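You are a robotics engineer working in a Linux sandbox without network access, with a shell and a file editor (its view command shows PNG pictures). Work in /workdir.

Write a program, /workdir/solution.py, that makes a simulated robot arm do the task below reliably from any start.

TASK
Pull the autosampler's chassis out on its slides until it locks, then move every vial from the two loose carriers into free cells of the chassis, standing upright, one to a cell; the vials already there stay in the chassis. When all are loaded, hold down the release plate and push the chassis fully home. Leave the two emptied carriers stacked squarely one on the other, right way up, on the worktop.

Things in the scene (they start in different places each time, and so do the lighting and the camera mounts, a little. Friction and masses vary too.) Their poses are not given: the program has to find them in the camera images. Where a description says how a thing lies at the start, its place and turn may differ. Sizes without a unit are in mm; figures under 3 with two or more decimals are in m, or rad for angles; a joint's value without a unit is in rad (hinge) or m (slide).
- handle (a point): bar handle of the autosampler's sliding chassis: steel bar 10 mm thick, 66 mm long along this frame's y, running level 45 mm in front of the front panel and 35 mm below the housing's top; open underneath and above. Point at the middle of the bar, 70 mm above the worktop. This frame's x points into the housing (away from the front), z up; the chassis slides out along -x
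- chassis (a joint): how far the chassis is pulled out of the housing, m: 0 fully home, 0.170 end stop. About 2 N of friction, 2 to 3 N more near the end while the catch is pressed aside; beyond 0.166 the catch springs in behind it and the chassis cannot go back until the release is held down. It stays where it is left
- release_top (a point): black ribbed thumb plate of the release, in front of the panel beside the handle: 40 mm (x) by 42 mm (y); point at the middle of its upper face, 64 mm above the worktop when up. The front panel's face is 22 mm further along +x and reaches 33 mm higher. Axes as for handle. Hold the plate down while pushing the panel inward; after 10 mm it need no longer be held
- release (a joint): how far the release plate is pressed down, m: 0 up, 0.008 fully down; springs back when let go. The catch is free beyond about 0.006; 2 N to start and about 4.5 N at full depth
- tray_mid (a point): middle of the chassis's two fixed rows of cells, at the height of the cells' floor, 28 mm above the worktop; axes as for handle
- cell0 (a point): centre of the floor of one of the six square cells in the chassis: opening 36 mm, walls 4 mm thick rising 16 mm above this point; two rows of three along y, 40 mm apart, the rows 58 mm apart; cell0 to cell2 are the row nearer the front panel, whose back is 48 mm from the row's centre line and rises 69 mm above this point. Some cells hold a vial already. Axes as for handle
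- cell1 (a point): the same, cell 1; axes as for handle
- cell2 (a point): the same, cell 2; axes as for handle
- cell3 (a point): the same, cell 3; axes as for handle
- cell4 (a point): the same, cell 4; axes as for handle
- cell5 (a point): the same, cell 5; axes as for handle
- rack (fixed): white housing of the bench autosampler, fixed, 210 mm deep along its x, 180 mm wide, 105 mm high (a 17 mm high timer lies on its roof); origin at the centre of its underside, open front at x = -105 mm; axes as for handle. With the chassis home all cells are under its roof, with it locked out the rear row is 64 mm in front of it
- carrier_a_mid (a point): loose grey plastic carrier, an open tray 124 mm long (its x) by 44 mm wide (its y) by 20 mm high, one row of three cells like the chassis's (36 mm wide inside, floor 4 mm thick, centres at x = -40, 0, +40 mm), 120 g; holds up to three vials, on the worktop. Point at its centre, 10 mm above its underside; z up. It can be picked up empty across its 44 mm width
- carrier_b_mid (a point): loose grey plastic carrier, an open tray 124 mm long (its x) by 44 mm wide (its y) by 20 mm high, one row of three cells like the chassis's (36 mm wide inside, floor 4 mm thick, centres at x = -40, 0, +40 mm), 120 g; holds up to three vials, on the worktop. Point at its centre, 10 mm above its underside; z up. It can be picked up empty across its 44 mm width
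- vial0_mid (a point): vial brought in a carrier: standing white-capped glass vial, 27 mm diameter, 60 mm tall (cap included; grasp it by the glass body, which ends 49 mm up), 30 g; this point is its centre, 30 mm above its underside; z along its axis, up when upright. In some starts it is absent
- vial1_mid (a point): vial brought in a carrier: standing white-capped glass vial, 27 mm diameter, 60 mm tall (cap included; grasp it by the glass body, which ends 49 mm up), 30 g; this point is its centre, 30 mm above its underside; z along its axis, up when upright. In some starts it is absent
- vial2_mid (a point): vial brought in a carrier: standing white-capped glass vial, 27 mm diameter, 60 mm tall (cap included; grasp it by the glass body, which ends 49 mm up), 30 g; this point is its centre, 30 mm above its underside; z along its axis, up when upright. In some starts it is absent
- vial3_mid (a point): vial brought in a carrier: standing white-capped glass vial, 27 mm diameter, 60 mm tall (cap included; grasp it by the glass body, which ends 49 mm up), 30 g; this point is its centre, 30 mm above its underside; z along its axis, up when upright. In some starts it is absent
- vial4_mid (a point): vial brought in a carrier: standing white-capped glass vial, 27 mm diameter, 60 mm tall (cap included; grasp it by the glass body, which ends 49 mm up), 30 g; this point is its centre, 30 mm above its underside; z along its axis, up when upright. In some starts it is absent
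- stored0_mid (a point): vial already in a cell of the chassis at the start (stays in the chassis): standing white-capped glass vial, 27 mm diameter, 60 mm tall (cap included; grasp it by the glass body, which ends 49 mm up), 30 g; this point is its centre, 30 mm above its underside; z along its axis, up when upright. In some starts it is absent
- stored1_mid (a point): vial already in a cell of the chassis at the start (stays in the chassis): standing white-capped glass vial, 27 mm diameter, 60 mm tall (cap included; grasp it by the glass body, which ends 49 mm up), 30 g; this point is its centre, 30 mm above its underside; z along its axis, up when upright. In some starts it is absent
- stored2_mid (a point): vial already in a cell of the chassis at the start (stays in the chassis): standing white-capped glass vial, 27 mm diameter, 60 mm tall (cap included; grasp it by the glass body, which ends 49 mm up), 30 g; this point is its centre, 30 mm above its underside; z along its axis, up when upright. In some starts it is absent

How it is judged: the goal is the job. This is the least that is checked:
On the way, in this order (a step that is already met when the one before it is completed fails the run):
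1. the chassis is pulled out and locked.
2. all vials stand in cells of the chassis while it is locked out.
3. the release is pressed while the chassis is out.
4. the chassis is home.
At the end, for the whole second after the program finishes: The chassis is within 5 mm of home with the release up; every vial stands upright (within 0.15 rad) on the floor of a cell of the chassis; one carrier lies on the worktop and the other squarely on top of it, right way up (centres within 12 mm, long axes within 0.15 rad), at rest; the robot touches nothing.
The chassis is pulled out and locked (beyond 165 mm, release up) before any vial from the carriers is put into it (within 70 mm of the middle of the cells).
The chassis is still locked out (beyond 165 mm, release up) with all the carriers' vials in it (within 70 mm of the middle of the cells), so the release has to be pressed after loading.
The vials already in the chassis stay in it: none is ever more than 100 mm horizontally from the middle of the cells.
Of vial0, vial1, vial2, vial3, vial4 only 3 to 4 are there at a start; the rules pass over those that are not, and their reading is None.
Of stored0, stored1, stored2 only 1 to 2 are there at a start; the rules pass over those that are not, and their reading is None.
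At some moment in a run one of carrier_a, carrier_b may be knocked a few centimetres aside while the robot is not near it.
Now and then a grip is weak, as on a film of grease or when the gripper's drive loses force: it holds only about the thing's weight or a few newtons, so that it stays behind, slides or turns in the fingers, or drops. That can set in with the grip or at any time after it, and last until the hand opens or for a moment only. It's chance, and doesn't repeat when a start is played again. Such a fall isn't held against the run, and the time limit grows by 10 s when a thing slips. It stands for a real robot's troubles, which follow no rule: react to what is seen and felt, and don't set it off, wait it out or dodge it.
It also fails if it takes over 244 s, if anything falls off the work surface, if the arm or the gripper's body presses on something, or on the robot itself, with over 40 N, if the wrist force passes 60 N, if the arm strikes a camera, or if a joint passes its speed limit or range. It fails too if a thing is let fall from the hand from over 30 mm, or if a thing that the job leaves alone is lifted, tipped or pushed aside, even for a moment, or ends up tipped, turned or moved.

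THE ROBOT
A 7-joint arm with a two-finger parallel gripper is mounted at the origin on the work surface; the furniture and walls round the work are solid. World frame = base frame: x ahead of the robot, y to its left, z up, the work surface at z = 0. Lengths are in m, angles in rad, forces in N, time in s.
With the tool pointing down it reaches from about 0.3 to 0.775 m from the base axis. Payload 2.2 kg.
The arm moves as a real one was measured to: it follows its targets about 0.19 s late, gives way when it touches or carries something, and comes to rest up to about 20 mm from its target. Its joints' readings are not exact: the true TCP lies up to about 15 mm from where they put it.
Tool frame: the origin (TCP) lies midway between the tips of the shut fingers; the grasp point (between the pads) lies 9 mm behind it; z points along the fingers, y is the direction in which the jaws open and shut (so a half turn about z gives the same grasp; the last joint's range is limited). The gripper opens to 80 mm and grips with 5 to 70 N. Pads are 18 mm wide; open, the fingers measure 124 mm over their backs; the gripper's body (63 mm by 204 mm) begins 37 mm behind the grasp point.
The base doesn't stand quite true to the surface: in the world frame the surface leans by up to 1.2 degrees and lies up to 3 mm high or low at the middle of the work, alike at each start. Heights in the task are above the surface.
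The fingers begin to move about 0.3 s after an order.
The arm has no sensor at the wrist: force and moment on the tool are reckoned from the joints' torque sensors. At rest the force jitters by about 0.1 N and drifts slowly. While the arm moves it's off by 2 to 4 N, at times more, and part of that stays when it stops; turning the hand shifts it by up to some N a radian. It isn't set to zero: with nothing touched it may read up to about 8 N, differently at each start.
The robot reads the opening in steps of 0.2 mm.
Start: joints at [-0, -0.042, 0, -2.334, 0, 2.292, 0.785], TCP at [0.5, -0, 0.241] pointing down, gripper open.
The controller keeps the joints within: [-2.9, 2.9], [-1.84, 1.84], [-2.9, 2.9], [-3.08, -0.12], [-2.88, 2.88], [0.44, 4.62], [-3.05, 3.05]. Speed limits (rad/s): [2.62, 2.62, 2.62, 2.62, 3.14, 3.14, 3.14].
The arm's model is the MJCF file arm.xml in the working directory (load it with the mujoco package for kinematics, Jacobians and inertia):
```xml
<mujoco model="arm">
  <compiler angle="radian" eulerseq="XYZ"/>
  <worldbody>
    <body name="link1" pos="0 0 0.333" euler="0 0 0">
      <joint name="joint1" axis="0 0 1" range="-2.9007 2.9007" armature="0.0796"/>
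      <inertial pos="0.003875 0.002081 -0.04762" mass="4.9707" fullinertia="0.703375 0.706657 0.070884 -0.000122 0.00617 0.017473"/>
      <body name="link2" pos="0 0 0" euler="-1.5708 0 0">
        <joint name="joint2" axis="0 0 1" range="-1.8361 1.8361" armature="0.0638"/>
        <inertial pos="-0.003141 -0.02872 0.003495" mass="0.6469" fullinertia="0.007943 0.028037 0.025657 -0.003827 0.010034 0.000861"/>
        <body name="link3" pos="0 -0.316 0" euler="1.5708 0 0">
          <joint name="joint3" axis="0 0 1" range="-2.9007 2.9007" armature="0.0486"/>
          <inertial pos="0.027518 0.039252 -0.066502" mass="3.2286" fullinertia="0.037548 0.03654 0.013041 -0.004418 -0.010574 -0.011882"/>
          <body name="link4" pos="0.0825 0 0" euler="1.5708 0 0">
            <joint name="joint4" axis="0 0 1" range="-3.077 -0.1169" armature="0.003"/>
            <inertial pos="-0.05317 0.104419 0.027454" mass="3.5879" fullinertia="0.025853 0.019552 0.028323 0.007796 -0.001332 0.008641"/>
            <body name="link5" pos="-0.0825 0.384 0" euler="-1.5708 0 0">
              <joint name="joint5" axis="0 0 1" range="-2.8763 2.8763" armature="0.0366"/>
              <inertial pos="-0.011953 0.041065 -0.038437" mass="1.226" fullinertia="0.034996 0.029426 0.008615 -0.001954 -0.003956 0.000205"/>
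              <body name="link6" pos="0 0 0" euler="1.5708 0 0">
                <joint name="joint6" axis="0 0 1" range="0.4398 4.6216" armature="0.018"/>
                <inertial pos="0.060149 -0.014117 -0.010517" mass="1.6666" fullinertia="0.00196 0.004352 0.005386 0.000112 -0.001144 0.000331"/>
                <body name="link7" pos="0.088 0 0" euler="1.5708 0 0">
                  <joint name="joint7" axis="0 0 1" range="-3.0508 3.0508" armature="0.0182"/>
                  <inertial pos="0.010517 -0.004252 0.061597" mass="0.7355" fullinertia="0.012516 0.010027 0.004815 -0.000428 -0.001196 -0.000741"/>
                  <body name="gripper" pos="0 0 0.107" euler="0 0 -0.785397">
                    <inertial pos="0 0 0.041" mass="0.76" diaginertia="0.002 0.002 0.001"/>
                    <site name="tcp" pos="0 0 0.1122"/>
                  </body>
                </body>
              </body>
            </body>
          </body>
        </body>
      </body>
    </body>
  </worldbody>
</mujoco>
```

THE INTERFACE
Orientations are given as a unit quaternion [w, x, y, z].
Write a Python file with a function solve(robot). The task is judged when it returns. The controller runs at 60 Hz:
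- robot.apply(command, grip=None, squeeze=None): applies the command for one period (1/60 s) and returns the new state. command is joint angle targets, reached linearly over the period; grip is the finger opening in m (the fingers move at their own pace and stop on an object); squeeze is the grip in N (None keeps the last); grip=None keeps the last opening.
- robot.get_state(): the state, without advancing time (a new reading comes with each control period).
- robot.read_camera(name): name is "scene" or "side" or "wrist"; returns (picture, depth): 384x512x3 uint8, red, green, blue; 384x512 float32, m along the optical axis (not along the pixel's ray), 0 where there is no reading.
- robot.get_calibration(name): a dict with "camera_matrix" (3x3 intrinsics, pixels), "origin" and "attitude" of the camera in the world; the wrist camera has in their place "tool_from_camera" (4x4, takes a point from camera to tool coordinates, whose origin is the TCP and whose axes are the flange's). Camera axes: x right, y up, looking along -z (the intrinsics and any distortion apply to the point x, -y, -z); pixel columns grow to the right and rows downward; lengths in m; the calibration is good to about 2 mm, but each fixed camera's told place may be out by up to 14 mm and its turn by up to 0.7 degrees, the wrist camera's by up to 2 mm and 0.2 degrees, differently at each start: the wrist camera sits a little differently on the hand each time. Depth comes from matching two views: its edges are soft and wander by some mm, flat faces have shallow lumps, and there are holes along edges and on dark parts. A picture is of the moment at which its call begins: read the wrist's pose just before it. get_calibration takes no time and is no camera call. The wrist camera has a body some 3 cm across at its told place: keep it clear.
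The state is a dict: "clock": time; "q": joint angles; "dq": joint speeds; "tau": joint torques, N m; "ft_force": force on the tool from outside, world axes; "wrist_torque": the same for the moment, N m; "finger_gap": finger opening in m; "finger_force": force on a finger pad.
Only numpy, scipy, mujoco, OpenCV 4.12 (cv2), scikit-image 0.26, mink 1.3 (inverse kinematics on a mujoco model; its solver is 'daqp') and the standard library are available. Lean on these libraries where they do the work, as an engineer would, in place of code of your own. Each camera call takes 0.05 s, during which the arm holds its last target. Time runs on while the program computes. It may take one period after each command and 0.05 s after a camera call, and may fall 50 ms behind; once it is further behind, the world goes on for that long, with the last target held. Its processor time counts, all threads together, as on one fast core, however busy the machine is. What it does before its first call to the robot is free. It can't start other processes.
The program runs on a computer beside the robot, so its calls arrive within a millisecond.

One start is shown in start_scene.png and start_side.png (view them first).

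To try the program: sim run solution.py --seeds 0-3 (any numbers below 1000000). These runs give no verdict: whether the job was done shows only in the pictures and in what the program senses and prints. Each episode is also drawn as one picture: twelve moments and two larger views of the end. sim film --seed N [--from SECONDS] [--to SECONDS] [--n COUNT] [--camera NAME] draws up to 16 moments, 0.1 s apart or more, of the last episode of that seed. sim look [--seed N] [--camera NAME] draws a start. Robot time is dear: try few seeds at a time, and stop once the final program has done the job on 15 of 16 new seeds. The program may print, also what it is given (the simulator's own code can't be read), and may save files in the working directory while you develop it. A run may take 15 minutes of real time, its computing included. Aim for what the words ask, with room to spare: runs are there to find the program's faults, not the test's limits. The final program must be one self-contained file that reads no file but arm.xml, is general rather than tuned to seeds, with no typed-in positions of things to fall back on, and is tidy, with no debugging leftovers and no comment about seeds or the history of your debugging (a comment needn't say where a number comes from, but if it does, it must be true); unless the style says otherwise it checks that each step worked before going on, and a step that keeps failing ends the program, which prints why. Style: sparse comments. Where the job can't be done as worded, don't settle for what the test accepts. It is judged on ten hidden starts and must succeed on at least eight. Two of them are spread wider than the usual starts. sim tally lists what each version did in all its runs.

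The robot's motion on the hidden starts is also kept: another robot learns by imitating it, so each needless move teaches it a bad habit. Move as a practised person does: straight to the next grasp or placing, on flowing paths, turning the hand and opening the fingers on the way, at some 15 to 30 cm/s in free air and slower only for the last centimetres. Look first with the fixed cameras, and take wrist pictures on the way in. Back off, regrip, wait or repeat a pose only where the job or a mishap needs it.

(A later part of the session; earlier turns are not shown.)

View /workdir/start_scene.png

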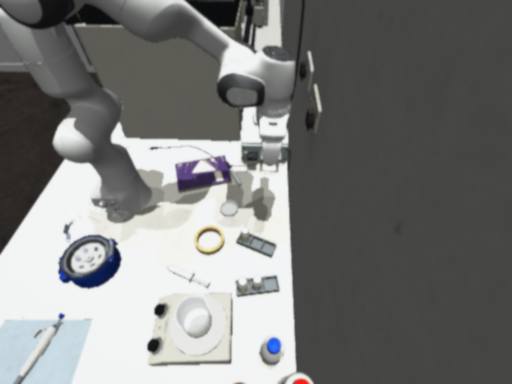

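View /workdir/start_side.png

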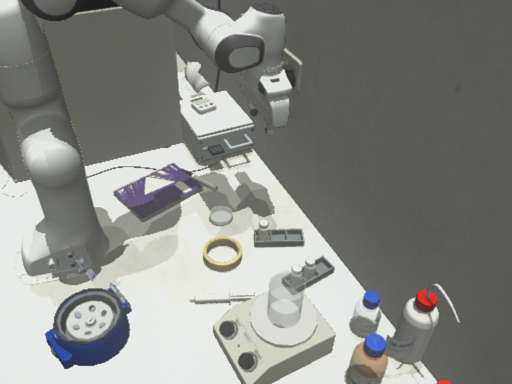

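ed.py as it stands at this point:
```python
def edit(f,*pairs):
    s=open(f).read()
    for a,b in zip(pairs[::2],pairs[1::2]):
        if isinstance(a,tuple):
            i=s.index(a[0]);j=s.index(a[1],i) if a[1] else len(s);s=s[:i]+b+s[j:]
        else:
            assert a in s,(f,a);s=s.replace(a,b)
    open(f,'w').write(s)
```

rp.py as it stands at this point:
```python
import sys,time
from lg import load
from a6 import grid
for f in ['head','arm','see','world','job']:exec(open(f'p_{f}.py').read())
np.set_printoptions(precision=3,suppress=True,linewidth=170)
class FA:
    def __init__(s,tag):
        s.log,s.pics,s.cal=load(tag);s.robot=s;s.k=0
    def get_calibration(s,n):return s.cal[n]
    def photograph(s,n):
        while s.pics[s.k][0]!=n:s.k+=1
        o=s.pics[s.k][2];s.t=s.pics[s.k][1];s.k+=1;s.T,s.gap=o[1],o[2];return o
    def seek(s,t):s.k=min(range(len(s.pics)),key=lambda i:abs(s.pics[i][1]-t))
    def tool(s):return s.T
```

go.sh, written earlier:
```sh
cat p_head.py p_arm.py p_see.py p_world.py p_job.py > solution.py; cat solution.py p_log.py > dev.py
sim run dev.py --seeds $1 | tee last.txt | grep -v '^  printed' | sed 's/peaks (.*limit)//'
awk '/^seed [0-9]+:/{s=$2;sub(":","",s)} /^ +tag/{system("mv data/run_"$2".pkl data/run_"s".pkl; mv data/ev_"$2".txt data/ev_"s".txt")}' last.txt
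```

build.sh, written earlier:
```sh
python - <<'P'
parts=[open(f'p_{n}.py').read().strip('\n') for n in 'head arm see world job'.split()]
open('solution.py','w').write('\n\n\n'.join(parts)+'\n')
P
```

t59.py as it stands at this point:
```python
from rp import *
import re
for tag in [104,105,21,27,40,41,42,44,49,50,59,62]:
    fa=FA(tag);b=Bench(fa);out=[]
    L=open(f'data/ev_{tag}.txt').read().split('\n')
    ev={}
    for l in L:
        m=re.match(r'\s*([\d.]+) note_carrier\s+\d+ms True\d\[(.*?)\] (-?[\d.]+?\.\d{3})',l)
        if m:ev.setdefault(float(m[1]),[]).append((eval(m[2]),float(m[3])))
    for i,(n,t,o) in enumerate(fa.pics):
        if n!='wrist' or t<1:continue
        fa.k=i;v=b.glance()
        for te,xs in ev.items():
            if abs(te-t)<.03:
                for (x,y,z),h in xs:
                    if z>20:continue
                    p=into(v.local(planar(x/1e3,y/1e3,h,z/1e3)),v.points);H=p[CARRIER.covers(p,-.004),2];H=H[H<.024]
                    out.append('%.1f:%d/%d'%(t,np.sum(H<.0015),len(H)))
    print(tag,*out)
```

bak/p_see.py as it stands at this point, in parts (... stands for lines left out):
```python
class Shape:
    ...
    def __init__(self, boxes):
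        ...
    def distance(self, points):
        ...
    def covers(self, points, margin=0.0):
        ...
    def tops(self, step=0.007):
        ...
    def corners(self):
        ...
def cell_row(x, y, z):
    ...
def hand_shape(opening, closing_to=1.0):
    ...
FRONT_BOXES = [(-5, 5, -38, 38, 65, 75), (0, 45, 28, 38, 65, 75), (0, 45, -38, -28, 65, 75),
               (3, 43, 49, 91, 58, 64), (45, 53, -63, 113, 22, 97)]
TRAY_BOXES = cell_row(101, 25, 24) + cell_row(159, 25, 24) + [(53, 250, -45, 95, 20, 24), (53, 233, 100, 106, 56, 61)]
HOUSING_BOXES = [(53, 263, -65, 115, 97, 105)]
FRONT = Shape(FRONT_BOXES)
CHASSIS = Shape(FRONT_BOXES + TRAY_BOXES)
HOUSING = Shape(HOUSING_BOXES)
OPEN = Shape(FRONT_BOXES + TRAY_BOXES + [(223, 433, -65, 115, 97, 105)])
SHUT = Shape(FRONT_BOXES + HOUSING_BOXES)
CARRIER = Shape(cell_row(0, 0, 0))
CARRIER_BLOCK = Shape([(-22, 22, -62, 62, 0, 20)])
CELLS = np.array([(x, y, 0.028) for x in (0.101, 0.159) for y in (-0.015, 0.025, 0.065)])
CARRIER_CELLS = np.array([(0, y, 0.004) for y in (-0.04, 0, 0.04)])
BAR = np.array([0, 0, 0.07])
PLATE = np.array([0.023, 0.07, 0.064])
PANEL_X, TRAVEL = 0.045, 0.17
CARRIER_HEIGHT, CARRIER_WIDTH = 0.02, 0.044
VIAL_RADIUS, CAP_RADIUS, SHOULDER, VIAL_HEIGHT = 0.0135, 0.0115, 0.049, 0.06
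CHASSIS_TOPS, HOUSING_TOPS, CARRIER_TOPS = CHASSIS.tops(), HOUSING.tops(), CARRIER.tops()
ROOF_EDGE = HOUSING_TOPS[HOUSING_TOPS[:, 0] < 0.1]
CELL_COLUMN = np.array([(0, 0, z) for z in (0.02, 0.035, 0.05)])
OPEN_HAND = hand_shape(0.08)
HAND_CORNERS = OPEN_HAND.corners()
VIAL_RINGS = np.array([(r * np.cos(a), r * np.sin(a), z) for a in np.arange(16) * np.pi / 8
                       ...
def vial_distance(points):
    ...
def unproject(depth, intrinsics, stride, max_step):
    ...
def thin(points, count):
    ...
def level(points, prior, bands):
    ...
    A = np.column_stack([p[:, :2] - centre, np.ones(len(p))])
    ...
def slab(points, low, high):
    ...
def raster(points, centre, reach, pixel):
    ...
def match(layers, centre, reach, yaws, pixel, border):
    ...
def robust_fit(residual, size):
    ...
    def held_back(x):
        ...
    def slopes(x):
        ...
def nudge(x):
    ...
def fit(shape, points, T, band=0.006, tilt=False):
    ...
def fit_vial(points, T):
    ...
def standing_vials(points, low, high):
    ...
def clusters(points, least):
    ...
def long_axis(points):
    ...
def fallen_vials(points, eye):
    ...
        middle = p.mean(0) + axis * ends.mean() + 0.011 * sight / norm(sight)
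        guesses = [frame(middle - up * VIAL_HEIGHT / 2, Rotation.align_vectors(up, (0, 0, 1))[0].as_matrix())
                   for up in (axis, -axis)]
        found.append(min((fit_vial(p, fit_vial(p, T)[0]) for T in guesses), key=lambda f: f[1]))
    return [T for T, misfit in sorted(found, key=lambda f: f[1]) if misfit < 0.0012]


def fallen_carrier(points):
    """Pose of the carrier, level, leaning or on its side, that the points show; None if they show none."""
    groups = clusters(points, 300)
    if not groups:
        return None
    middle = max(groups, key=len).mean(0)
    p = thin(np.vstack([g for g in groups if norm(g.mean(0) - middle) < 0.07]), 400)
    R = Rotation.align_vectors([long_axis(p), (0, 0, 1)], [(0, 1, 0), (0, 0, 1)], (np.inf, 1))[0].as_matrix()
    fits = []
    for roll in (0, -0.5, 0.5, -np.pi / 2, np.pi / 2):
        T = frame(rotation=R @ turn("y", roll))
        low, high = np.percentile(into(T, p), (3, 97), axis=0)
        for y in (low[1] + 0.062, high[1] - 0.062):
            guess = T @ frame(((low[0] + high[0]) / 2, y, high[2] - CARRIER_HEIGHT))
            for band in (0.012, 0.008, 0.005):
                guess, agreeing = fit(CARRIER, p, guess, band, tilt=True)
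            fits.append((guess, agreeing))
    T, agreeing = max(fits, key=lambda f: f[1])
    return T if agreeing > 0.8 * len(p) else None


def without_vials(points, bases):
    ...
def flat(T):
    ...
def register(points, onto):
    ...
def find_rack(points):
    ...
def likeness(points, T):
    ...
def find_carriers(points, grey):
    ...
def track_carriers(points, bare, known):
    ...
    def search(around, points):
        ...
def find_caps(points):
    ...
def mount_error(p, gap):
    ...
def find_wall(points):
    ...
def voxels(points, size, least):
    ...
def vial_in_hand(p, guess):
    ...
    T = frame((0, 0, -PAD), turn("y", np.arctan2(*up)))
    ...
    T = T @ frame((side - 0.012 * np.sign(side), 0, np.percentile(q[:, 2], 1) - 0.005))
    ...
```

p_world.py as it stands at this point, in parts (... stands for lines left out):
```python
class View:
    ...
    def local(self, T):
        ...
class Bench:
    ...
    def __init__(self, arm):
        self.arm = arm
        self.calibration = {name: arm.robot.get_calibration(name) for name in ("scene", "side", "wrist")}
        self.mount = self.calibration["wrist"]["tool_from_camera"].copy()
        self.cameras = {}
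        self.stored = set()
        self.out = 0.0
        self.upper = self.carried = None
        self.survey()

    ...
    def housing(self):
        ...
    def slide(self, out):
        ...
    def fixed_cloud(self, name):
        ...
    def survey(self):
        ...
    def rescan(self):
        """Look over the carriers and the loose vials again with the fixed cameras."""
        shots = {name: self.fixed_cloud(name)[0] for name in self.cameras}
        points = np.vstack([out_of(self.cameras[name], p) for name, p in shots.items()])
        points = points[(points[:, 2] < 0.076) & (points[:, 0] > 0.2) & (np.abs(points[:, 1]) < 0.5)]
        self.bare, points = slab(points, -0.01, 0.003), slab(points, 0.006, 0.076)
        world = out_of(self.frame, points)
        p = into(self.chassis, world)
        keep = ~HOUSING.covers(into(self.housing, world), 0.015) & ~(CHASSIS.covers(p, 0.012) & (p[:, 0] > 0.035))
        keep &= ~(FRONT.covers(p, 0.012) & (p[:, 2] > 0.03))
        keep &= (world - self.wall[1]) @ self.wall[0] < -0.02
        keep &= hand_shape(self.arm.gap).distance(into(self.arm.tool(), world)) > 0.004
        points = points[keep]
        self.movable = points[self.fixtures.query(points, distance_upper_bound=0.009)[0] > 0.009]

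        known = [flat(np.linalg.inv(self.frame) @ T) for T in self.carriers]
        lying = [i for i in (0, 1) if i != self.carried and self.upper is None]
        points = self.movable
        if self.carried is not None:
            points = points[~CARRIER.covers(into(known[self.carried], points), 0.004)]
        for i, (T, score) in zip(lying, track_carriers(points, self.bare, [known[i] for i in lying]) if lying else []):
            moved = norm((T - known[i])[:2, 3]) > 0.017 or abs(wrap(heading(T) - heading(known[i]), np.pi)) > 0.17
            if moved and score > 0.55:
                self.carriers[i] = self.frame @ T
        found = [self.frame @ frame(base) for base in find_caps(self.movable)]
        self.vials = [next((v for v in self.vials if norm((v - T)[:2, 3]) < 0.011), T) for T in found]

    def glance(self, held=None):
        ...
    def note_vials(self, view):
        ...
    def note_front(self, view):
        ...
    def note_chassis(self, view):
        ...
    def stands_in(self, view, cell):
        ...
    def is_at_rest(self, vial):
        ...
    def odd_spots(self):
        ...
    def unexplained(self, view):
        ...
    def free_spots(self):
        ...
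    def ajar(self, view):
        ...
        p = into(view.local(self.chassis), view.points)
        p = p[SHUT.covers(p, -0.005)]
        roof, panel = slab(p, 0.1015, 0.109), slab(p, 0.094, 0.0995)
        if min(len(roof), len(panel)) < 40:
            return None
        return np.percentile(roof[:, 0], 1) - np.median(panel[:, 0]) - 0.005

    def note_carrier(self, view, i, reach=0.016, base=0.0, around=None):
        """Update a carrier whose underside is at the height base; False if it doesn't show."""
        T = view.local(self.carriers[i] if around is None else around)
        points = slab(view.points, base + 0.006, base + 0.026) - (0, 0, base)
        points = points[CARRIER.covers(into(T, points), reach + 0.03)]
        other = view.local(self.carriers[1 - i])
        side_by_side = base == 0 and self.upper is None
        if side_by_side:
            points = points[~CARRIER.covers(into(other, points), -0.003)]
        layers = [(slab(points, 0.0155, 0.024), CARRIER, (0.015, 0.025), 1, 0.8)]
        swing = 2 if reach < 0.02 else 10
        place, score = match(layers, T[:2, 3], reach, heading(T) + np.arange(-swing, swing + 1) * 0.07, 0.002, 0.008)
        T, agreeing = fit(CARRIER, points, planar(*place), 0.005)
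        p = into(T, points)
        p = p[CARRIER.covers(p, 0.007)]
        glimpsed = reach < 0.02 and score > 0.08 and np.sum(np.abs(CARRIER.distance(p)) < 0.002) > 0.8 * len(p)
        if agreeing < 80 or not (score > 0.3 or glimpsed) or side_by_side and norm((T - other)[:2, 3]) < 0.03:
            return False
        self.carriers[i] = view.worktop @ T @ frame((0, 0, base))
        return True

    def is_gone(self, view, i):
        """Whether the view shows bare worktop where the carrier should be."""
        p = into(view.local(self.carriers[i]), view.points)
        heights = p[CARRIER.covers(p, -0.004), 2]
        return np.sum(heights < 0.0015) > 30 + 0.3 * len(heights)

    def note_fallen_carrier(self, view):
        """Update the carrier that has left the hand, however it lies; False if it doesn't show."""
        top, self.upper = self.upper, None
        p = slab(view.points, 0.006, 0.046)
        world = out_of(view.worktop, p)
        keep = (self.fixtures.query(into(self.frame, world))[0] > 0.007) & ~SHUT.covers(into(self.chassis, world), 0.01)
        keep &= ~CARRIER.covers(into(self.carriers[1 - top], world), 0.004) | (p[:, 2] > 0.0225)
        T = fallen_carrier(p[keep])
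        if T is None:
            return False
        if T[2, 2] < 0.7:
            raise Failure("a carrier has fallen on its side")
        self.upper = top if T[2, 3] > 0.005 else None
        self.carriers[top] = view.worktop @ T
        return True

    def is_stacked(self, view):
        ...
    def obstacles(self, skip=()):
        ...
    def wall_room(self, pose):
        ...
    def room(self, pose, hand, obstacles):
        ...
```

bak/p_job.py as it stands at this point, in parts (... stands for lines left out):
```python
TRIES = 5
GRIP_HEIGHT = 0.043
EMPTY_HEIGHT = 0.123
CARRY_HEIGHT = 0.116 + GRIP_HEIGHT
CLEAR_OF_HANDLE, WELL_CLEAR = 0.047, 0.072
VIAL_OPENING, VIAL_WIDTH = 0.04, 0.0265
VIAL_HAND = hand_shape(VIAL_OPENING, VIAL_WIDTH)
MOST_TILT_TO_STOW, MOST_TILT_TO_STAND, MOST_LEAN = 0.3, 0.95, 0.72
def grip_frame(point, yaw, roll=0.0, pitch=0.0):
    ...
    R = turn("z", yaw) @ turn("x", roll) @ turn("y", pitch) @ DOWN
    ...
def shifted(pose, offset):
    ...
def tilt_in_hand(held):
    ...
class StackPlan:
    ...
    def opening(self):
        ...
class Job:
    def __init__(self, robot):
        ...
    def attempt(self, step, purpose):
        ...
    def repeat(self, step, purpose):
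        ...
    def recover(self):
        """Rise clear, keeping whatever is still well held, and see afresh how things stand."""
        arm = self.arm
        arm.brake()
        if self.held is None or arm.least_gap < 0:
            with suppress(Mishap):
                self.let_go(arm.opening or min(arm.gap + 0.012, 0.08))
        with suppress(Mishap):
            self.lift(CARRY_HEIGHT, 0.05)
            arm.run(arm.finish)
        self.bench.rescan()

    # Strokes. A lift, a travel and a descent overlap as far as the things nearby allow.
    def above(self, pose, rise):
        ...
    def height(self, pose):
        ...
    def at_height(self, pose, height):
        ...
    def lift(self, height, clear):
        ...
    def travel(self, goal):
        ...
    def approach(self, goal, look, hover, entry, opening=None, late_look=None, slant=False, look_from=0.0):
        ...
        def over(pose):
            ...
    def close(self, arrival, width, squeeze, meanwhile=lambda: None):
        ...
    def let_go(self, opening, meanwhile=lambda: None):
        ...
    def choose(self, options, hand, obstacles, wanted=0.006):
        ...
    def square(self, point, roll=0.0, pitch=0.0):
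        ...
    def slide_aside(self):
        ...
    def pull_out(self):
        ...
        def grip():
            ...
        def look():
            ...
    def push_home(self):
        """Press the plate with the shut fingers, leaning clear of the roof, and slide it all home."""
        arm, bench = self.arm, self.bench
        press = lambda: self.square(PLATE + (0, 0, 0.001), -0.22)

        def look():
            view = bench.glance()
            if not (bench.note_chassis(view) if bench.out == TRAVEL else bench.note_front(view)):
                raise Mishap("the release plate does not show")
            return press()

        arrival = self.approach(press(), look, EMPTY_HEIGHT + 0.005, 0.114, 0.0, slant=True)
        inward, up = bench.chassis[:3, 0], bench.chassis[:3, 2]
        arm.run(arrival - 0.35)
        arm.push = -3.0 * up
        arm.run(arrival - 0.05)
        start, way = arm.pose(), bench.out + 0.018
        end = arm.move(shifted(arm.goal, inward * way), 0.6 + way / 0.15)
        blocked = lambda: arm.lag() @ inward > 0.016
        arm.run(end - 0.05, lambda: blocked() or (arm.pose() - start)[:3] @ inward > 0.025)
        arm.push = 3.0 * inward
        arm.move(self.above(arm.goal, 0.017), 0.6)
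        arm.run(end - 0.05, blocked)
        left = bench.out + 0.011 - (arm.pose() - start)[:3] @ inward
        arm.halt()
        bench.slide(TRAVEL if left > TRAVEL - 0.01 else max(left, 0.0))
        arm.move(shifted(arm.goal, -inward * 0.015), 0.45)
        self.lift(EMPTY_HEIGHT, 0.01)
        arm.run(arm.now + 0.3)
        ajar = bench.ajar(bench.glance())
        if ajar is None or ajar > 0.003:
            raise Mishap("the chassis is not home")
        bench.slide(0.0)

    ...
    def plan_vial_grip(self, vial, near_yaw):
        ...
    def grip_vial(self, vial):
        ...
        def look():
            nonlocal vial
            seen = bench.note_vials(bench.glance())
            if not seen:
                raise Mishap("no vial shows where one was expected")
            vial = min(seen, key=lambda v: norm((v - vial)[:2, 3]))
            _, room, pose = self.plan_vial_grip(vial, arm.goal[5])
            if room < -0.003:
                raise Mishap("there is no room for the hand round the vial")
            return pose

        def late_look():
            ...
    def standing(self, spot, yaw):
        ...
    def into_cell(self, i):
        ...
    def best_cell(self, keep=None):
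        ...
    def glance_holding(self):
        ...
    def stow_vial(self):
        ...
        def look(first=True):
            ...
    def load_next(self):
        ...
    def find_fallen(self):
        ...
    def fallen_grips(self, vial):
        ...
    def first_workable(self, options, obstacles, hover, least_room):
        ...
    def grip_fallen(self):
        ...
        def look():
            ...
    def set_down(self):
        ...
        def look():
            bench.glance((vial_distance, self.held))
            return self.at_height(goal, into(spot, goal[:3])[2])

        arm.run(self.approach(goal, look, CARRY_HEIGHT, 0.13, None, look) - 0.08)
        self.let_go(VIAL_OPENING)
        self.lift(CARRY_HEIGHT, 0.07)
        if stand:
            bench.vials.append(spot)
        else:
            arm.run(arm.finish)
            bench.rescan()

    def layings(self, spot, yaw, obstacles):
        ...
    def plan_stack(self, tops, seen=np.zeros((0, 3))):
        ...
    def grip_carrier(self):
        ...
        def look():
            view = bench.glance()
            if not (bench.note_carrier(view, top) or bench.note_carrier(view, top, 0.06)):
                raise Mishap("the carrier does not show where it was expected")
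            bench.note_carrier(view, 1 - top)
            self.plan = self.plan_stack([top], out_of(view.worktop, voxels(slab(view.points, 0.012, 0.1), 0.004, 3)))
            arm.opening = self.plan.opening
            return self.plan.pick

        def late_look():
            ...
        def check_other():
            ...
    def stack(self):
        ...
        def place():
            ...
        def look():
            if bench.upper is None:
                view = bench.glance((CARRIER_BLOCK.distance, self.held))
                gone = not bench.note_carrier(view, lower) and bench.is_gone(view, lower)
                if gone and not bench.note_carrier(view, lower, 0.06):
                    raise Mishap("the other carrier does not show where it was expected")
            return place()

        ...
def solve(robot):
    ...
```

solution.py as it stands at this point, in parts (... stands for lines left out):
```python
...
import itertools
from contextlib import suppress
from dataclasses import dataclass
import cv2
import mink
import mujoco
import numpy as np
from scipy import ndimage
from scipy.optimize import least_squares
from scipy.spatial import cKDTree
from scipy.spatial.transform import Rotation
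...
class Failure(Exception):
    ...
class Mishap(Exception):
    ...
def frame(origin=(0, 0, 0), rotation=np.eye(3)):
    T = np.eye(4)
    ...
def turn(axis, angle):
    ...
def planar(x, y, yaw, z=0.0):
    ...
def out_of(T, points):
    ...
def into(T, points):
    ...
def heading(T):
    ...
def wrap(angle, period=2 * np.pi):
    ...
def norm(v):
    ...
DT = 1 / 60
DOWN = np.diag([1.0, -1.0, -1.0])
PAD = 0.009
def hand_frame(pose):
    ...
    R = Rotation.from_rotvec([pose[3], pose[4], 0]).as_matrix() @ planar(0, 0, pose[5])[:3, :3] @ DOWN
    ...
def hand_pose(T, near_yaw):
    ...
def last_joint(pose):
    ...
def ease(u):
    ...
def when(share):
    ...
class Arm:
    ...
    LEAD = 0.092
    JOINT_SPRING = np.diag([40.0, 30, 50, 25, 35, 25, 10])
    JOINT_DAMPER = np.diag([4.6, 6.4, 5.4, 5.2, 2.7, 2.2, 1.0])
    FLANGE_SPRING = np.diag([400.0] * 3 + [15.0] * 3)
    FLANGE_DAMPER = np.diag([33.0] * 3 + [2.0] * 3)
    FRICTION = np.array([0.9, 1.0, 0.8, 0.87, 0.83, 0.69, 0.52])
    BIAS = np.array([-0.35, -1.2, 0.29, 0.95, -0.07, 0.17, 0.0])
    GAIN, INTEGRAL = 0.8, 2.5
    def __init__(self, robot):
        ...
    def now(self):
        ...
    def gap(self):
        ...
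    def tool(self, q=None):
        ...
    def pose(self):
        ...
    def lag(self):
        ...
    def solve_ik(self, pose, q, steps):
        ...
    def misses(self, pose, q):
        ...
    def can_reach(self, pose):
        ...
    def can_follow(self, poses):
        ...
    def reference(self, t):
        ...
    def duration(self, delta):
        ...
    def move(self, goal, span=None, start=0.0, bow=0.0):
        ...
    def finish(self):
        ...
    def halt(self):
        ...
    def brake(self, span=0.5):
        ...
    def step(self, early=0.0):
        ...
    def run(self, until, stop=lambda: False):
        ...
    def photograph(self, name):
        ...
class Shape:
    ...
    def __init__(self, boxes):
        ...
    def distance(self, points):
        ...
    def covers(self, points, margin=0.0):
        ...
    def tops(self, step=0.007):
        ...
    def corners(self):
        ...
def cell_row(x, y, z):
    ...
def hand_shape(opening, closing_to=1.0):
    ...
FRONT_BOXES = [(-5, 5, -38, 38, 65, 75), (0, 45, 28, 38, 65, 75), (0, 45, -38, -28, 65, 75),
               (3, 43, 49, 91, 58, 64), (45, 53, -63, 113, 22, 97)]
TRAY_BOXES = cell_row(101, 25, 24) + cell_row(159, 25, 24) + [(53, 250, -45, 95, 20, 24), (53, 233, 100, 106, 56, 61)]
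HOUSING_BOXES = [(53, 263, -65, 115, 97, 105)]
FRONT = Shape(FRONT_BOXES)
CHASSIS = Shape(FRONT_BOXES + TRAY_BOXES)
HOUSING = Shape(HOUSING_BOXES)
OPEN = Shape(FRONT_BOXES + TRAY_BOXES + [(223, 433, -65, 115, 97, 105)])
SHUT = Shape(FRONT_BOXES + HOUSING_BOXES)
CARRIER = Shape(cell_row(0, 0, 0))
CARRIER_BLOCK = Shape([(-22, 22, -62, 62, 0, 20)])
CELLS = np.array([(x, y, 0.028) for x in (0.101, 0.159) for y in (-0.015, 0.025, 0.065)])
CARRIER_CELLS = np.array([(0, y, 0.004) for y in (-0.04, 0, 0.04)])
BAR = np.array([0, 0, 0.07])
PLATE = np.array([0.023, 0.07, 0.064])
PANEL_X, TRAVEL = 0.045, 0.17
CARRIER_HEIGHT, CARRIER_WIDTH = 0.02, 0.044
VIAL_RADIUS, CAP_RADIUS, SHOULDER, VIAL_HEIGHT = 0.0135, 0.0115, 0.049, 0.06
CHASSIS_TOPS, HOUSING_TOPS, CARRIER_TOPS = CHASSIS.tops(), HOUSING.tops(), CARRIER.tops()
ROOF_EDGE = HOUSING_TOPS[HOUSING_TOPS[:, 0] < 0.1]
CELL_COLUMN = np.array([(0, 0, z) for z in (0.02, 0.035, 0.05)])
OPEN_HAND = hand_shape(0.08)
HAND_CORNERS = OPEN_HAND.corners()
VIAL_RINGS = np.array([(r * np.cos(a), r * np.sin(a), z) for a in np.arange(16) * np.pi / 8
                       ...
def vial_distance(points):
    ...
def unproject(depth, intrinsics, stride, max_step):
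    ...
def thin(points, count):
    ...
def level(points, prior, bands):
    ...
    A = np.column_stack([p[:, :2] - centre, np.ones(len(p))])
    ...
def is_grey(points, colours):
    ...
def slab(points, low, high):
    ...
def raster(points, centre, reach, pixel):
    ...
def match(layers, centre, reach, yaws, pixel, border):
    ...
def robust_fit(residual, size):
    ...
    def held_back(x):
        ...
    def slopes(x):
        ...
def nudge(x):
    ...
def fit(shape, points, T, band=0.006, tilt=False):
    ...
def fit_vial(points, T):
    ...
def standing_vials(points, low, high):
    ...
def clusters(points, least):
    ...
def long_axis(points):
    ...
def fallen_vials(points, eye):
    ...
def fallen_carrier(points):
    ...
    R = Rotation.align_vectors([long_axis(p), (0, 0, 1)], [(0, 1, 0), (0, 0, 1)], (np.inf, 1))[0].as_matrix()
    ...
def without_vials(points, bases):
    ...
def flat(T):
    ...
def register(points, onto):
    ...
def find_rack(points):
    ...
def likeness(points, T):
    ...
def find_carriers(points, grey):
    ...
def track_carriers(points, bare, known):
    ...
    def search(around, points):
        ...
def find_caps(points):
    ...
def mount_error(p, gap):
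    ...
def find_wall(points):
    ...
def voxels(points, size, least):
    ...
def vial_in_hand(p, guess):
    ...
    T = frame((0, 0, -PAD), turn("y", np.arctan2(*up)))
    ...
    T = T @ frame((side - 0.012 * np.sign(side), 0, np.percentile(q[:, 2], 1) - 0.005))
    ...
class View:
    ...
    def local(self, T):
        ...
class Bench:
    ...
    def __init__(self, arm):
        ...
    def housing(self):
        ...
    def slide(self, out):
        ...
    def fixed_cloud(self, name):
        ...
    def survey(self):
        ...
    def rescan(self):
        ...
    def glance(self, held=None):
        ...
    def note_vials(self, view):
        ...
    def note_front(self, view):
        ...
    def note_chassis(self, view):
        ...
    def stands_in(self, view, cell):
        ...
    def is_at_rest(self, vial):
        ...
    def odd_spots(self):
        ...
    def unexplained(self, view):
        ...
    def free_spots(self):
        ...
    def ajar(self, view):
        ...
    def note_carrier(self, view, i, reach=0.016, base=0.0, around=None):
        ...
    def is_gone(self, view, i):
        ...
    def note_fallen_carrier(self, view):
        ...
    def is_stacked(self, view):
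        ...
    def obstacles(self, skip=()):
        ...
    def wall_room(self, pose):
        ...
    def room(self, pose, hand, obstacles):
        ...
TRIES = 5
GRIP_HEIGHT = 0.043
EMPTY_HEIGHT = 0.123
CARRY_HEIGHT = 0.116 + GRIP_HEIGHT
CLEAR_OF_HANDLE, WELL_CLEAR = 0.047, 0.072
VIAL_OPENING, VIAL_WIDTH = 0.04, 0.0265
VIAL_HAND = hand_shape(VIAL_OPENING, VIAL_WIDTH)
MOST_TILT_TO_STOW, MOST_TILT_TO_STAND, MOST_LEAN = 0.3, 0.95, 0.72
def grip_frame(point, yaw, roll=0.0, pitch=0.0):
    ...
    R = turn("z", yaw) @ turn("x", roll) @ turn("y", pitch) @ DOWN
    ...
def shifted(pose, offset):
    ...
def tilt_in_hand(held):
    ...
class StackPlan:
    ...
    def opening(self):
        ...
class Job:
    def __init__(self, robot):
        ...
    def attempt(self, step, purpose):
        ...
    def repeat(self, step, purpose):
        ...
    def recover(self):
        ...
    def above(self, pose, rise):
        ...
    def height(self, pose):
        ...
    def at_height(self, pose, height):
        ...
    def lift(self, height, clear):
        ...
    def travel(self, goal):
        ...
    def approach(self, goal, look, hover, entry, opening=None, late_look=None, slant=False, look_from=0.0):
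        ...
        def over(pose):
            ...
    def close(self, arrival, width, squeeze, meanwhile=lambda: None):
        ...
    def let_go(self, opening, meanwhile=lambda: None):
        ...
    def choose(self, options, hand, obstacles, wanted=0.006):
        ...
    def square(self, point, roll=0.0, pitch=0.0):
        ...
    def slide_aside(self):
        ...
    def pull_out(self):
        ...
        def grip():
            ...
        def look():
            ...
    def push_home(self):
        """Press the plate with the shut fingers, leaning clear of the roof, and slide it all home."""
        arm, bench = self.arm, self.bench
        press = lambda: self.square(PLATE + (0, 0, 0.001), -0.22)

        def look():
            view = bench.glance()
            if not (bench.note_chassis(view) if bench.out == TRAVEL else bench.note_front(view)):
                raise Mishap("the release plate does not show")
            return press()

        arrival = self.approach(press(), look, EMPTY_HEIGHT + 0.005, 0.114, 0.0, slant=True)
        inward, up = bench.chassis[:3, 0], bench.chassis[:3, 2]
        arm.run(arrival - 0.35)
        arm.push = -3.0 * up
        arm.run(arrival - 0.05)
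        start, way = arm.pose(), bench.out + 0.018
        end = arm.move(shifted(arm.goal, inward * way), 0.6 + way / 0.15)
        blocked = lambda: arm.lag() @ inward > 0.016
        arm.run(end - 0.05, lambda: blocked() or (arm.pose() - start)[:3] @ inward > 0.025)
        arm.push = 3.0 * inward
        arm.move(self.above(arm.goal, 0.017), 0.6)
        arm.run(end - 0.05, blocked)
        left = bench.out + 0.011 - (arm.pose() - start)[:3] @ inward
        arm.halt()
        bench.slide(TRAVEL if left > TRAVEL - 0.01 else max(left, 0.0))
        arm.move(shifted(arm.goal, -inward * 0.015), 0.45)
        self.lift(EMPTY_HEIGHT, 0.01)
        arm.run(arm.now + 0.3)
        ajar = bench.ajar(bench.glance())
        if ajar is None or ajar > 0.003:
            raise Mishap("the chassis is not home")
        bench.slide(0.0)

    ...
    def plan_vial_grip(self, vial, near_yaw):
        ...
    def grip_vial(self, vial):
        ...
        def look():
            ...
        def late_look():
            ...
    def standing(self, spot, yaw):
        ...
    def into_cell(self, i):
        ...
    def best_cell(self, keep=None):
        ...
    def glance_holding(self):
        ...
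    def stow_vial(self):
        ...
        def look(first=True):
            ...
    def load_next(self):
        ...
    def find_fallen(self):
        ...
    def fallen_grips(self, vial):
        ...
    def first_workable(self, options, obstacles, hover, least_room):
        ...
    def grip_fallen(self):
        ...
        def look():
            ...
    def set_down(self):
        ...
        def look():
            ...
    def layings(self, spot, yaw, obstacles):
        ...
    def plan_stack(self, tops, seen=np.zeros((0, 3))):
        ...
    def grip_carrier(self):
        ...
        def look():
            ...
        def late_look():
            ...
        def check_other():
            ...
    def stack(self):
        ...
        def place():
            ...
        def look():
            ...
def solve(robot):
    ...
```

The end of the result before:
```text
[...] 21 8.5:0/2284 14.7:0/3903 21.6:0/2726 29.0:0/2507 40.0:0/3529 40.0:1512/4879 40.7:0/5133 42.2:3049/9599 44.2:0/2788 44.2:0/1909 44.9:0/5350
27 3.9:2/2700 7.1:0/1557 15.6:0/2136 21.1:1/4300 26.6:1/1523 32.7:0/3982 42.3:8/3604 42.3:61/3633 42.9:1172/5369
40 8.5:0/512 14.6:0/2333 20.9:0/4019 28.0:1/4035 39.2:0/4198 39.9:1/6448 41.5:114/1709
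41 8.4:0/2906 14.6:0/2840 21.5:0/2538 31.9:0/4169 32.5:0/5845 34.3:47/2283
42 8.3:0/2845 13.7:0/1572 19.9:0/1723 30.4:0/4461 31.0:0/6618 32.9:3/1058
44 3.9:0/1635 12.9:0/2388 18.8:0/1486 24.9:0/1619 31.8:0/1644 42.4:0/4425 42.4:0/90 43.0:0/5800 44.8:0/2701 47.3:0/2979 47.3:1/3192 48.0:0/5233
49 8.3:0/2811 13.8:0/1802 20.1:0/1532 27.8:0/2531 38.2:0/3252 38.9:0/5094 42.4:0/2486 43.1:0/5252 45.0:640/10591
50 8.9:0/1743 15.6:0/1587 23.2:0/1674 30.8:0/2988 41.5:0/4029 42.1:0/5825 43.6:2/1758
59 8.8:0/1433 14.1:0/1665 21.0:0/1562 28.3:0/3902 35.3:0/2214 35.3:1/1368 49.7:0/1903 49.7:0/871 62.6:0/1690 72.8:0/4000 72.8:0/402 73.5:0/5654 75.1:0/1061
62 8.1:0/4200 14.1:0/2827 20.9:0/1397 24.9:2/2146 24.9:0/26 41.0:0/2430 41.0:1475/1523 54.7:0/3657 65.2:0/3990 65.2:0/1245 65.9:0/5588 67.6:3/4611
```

```bash
cd /workdir && python - <<'E'
s=open('t59.py').read()
s=s.replace("out.append('%.1f:%d/%d'%(t,np.sum(H<.0015),len(H)))","""
                    if np.mean(H<.0015)>.05:
                        Q=p[~CARRIER.covers(p,.01)&CARRIER.covers(p,.05)];Q=Q[Q[:,2]<.008]
                        print(tag,t,x,y,h,np.histogram(H,np.arange(-.004,.008,.001))[0],len(H),'around',len(Q),np.percentile(Q[:,2],(10,50,90))*1000,'agree',np.mean(abs(CARRIER.distance(p[CARRIER.covers(p,0)&(p[:,2]<.024)]))<.002))""").replace("[104,105,21,27,40,41,42,44,49,50,59,62]","[104,105,21,27,49,62]")
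exec(s)
E
```

```text
104 29.6417 477.1 -117.1 1.87 [   0    1  299 1817 1232  130   18   10    7   16    8] 3715 around 16860 [-0.869  0.056  3.495] agree 0.9997948297086582
104 30.325 485.2 -115.3 1.866 [   0    7  420 2799 2098  181   38   30   12   22   21] 5948 around 16643 [-0.778  0.185  3.963] agree 0.9988384099122354
104
105 48.975 445.2 -259.9 1.516 [   0    0    0   28  421 1396 1033  197   40   44   35] 3769 around 3110 [-1.755 -0.877  0.06 ] agree 0.9992790194664743
105
21 40.0167 460.0 -222.8 1.478 [   0    3   97  708  638   93  185 1052 1048  192   48] 4879 around 12432 [-0.842  0.059  2.666] agree 0.9988849952214081
21 42.1833 460.0 -222.6 1.478 [   0    2  225 1430 1262  152  388 2419 1861  238   66] 9599 around 14465 [-0.83  -0.044  0.774] agree 0.9994269810085135
21
27 42.9167 503.9 -145.3 1.501 [   0    0    0   20  399 1814 1345  287  105   86   77] 5369 around 15375 [-2.031 -0.55   1.577] agree 1.0
27
49 44.9667 439.5 -152.1 1.744 [   0    0    0    2  163 1481 3211 2715  792   99   64] 10591 around 10238 [-2.148 -0.33   0.708] agree 0.9861485186610235
49
62 41.0333 431.8 -307.6 1.408 [  0   1 179 639 560 122  11   4   2   1   0] 1523 around 4112 [-0.803  0.414  4.489] agree 0.9995333644423705
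62
```

```bash
cd /workdir && python - <<'E'
from ed import edit
edit('p_see.py',"def fallen_carrier",'''def bare_share(points, T):
    """Share of the points in the outline of a carrier at T that lie below its floor."""
    p = into(T, points)
    heights = p[CARRIER.covers(p, -0.004), 2]
    return np.sum(heights < 0.0012) / (len(heights) + 100)


def fallen_carrier''')
edit('p_world.py',
('''        if agreeing < 80 or not (score > 0.3 or glimpsed) or side''',"    def note_fallen_carrier"),
'''        if agreeing < 80 or not (score > 0.3 or glimpsed):
            return False
        T = T @ frame((0, 0, base))
        if bare_share(view.points, T) > 0.12 or side_by_side and norm((T - other)[:2, 3]) < 0.03:
            return False
        self.carriers[i] = view.worktop @ T
        return True

    def find_carrier(self, view, i):
        return self.note_carrier(view, i) or self.note_carrier(view, i, 0.06)

''',
'''        found = [self.frame @ frame(base) for base in find_caps(self.movable)]
        self.vials = [next((v for v in self.vials if norm((v - T)[:2, 3]) < 0.011), T) for T in found]
''','''        before, self.vials = self.vials, []
        for T in (self.frame @ frame(base) for base in find_caps(self.movable)):
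            same = [v for v in before if norm((v - T)[:2, 3]) < 0.011]
            by_carrier = any(CARRIER.covers(into(c, T[:3, 3]), 0.06) for c in self.carriers)
            if same or by_carrier and all(norm((v - T)[:2, 3]) > 0.015 for v in self.mirages):
                self.vials.append((same + [T])[0])
''',
"        self.out = 0.0\n","        self.mirages = []\n        self.out = 0.0\n")
edit('p_job.py',
'''            if not seen:
                raise''','''            if not seen:
                bench.vials = [v for v in bench.vials if v is not vial]
                bench.mirages.append(vial)
                raise''',
"            if not (bench.note_carrier(view, top) or bench.note_carrier(view, top, 0.06)):","            if not bench.find_carrier(view, top):",
"            bench.note_carrier(view, 1 - top)","            bench.find_carrier(view, 1 - top)",
'''                gone = not bench.note_carrier(view, lower) and bench.is_gone(view, lower)
                if gone and not bench.note_carrier(view, lower, 0.06):
''','''                gone = bare_share(view.points, view.local(bench.carriers[lower])) > 0.3
                if not bench.find_carrier(view, lower) and gone:
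''',
'''        arm.move(shifted(arm.goal, -inward * 0.015), 0.45)
''','''        bench.rescan()
        arm.move(shifted(arm.goal, -inward * 0.015), 0.45)
''')
E
cat > t60.py <<'E'
from rp import *
for tag,t,c in [(104,29.64,[(467.1,-217.8,1.82),(459.3,-132.1,1.86)]),(104,30.3,[(467.1,-217.8,1.82),(477,-117,1.86)]),(105,48.97,[(442.4,-262.2,1.516),(464.9,-128.9,1.98)]),(21,40.02,None),(27,42.92,[(485.8,-186.5,1.512),(503.6,-144.5,1.515)])]:
    fa=FA(tag);b=Bench(fa);fa.seek(t);v=b.glance()
    if c is None:
        print([l[:120] for l in open('data/ev_21.txt') if ('rescan' in l or 'note_carrier' in l) and 27<float(l[:6])<46]);c=[(458,-220,1.478),(458,-140,1.654)]
    b.carriers=[b.frame@planar(*into(b.frame,(x/1e3,y/1e3,.008))[:2],h) for x,y,h in c]
    for i in (0,1):
        t0=time.time();r=b.find_carrier(v,i);print(tag,t,i,r,b.carriers[i][:3,3],heading(b.carriers[i]),bare_share(v.points,np.linalg.inv(v.worktop)@b.carriers[i]),time.time()-t0)
E
python t60.py
```

```text
104 29.64 0 True [ 0.467 -0.218  0.009] 1.8194394352495176 0.0 0.016327381134033203
104 29.64 1 True [ 0.511 -0.148  0.008] 1.863851900992148 0.0 0.05932140350341797
104 30.3 0 True [ 0.467 -0.219  0.009] 1.8157000573851416 0.0 0.020923137664794922
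104 30.3 1 True [ 0.511 -0.149  0.008] 1.8664341912630216 0.0 0.060053348541259766
105 48.97 0 True [ 0.445 -0.26   0.009] 1.5155069142919488 0.00025806451612903227 0.019806861877441406
105 48.97 1 False [ 0.465 -0.129  0.006] 1.9796383004805023 0.9771741611504223 0.03891634941101074
[' 28.97 note_carrier     16ms True1[376.8, -285.6, 7.4] 1.658[  0.6  487.     0.88]\n', ' 33.27 rescan           87ms carriers [457.2, -209.4, 7.8] 1.478 [376.8, -285.6, 7.4] 1.658 vials \n', ' 40.02 note_carrier     24ms True1[377.9, -286.9, 7.4] 1.654[  0.76 469.     0.97]\n', ' 40.02 note_carrier     20ms True0[460.0, -222.8, 7.9] 1.478[  0.48 422.     0.98]\n', ' 40.70 note_carrier     20ms True1[377.2, -286.7, 7.1] 1.654[  0.74 483.     0.98]\n', ' 41.22 rescan           53ms carriers [460.0, -222.8, 7.9] 1.478 [377.2, -286.7, 7.1] 1.654 vials \n', ' 42.18 note_carrier     18ms True0[460.0, -222.6, 7.7] 1.478[  0.44 514.     1.  ]\n', ' 43.65 rescan           77ms carriers [507.8, -226.5, 12.1] 1.568 [417.1, -262.6, 9.8] 1.384 vials \n', ' 44.20 note_carrier     20ms True0[502.1, -229.3, 9.6] 1.474[  0.71 479.     0.96]\n', ' 44.20 note_carrier     16ms True1[412.8, -267.9, 7.9] 1.526[  0.65 486.     0.95]\n', ' 44.88 note_carrier     20ms True0[501.7, -228.1, 9.2] 1.475[  0.77 481.     0.95]\n', ' 45.40 rescan           46ms carriers [501.7, -228.1, 9.2] 1.475 [412.8, -267.9, 7.9] 1.526 vials \n']
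21 40.02 0 True [ 0.5   -0.227  0.009] 1.4697939038144974 0.0 0.043599605560302734
21 40.02 1 False [ 0.458 -0.14   0.009] 1.6536102417404046 0.0 0.03052377700805664
27 42.92 0 True [ 0.485 -0.187  0.009] 1.4987815095891575 0.0 0.023984432220458984
27 42.92 1 True [ 0.504 -0.145  0.009] 1.4999600486484832 0.0 0.020867347717285156
```

```bash
cd /workdir && bash go.sh 104,105,21 && python lg.py 104 24 40
```

View /workdir/pics/p.png

```text
seed 104: ran (35.03 s, 0.92 s of it while the program computed)
  : {'wrist_N': 19.09, 'joint_speed': 0.62}
    tag 057679
     33.65 is_stacked        4ms !!! True[-0.7, -2.5, 20.0] -0.001
    Done: the vials are loaded, the chassis is home and the carriers are stacked.
seed 105: ran (45.22 s, 0.97 s of it while the program computed)
  : {'wrist_N': 15.83, 'joint_speed': 0.61}
    tag 831531
     43.83 is_stacked        4ms !!! True[-0.9, -1.3, 20.0] 0.007
    Done: the vials are loaded, the chassis is home and the carriers are stacked.
seed 21: ran (45.48 s, 1.05 s of it while the program computed)
  : {'wrist_N': 17.48, 'joint_speed': 0.62}
    tag 688975
     44.10 is_stacked        4ms !!! True[3.1, -0.5, 19.7] 0.041
    Done: the vials are loaded, the chassis is home and the carriers are stacked.
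seed 21 drawn, picture: /workdir/pics/film_111_21.png
seed 104 drawn, picture: /workdir/pics/film_111_104.png
seed 105 drawn, picture: /workdir/pics/film_111_105.png
3 run
```

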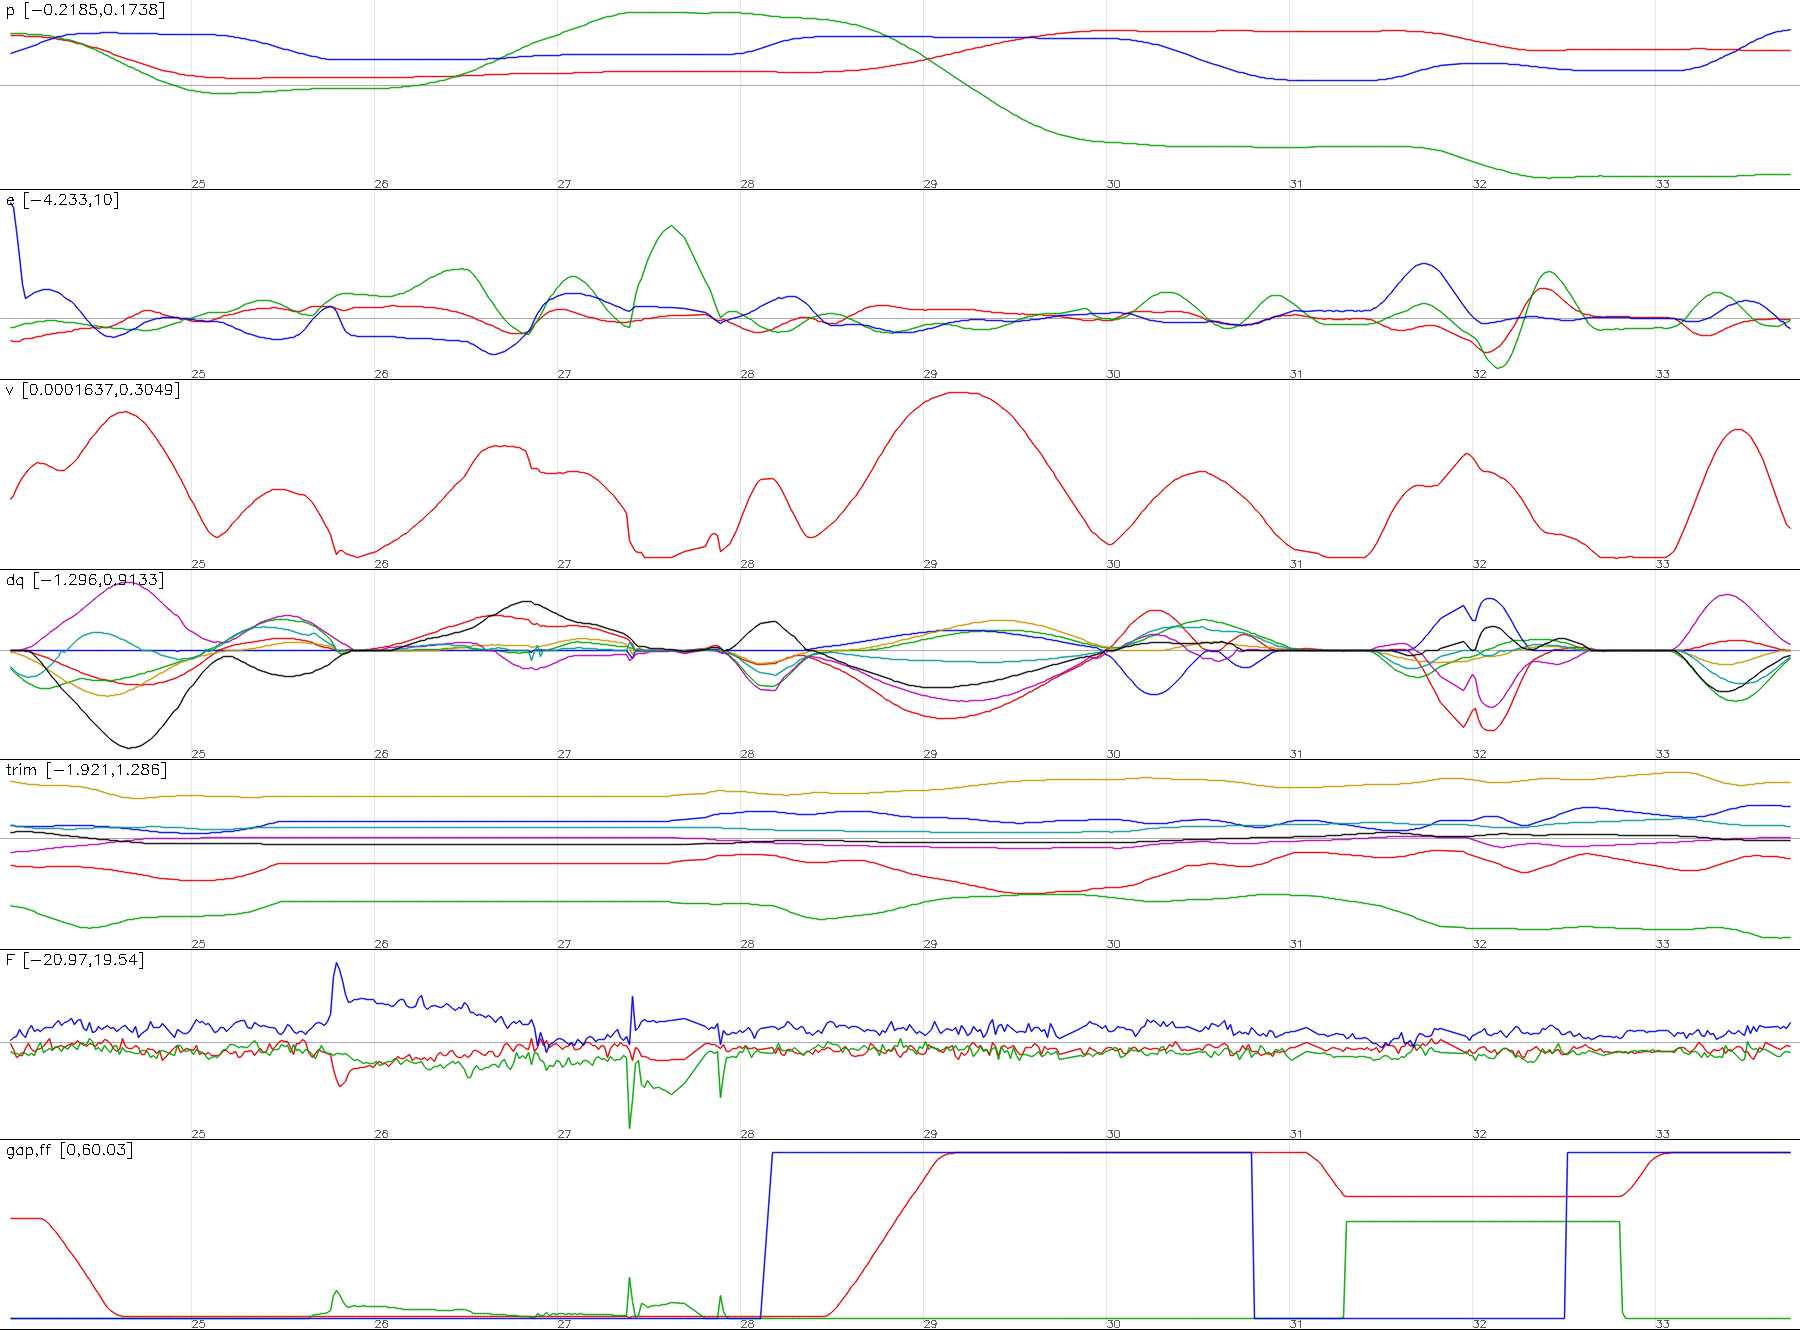

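```bash
cd /workdir && python - <<'E'
from ed import edit
edit('p_job.py',
'''        arm.run(end - 0.05, blocked)
        left = bench.out + 0.011 - (arm.pose() - start)[:3] @ inward
        arm.halt()
        bench.slide(TRAVEL if left > TRAVEL - 0.01 else max(left, 0.0))
        bench.rescan()
''','''        stuck = arm.run(end - 0.18, blocked)
        left = bench.out + 0.011 - (arm.pose() - start)[:3] @ inward
        bench.slide(TRAVEL if left > TRAVEL - 0.01 else max(left, 0.0))
        if not stuck:
            bench.rescan()
        arm.halt()
''')
E
bash build.sh; awk 'length>120' solution.py; sim run solution.py --seeds 200-205 | sed 's/peaks (.*limit)//' | grep -v '^  printed'
```

```text
seed 200: ran (43.56 s, 0.97 s of it while the program computed)
  : {'wrist_N': 16.88, 'joint_speed': 0.62}
    Done: the vials are loaded, the chassis is home and the carriers are stacked.
seed 201: ran (47.02 s, 1.05 s of it while the program computed)
  : {'wrist_N': 12.7, 'joint_speed': 0.65}
    Done: the vials are loaded, the chassis is home and the carriers are stacked.
seed 202: ran (39.0 s, 0.83 s of it while the program computed)
  : {'wrist_N': 13.03, 'joint_speed': 0.66}
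    Done: the vials are loaded, the chassis is home and the carriers are stacked.
seed 203: ran (43.01 s, 0.88 s of it while the program computed)
  : {'wrist_N': 13.14, 'joint_speed': 0.63}
    Done: the vials are loaded, the chassis is home and the carriers are stacked.
seed 204: ran (45.55 s, 0.78 s of it while the program computed)
  : {'wrist_N': 16.33, 'joint_speed': 0.61}
    Done: the vials are loaded, the chassis is home and the carriers are stacked.
seed 205: ran (41.54 s, 0.91 s of it while the program computed)
  : {'wrist_N': 14.51, 'joint_speed': 0.66}
    Done: the vials are loaded, the chassis is home and the carriers are stacked.
seed 200 drawn, picture: /workdir/pics/film_117_200.png
seed 201 drawn, picture: /workdir/pics/film_117_201.png
seed 202 drawn, picture: /workdir/pics/film_117_202.png
seed 203 drawn, picture: /workdir/pics/film_117_203.png
seed 204 drawn, picture: /workdir/pics/film_117_204.png
seed 205 drawn, picture: /workdir/pics/film_117_205.png
6 run
```

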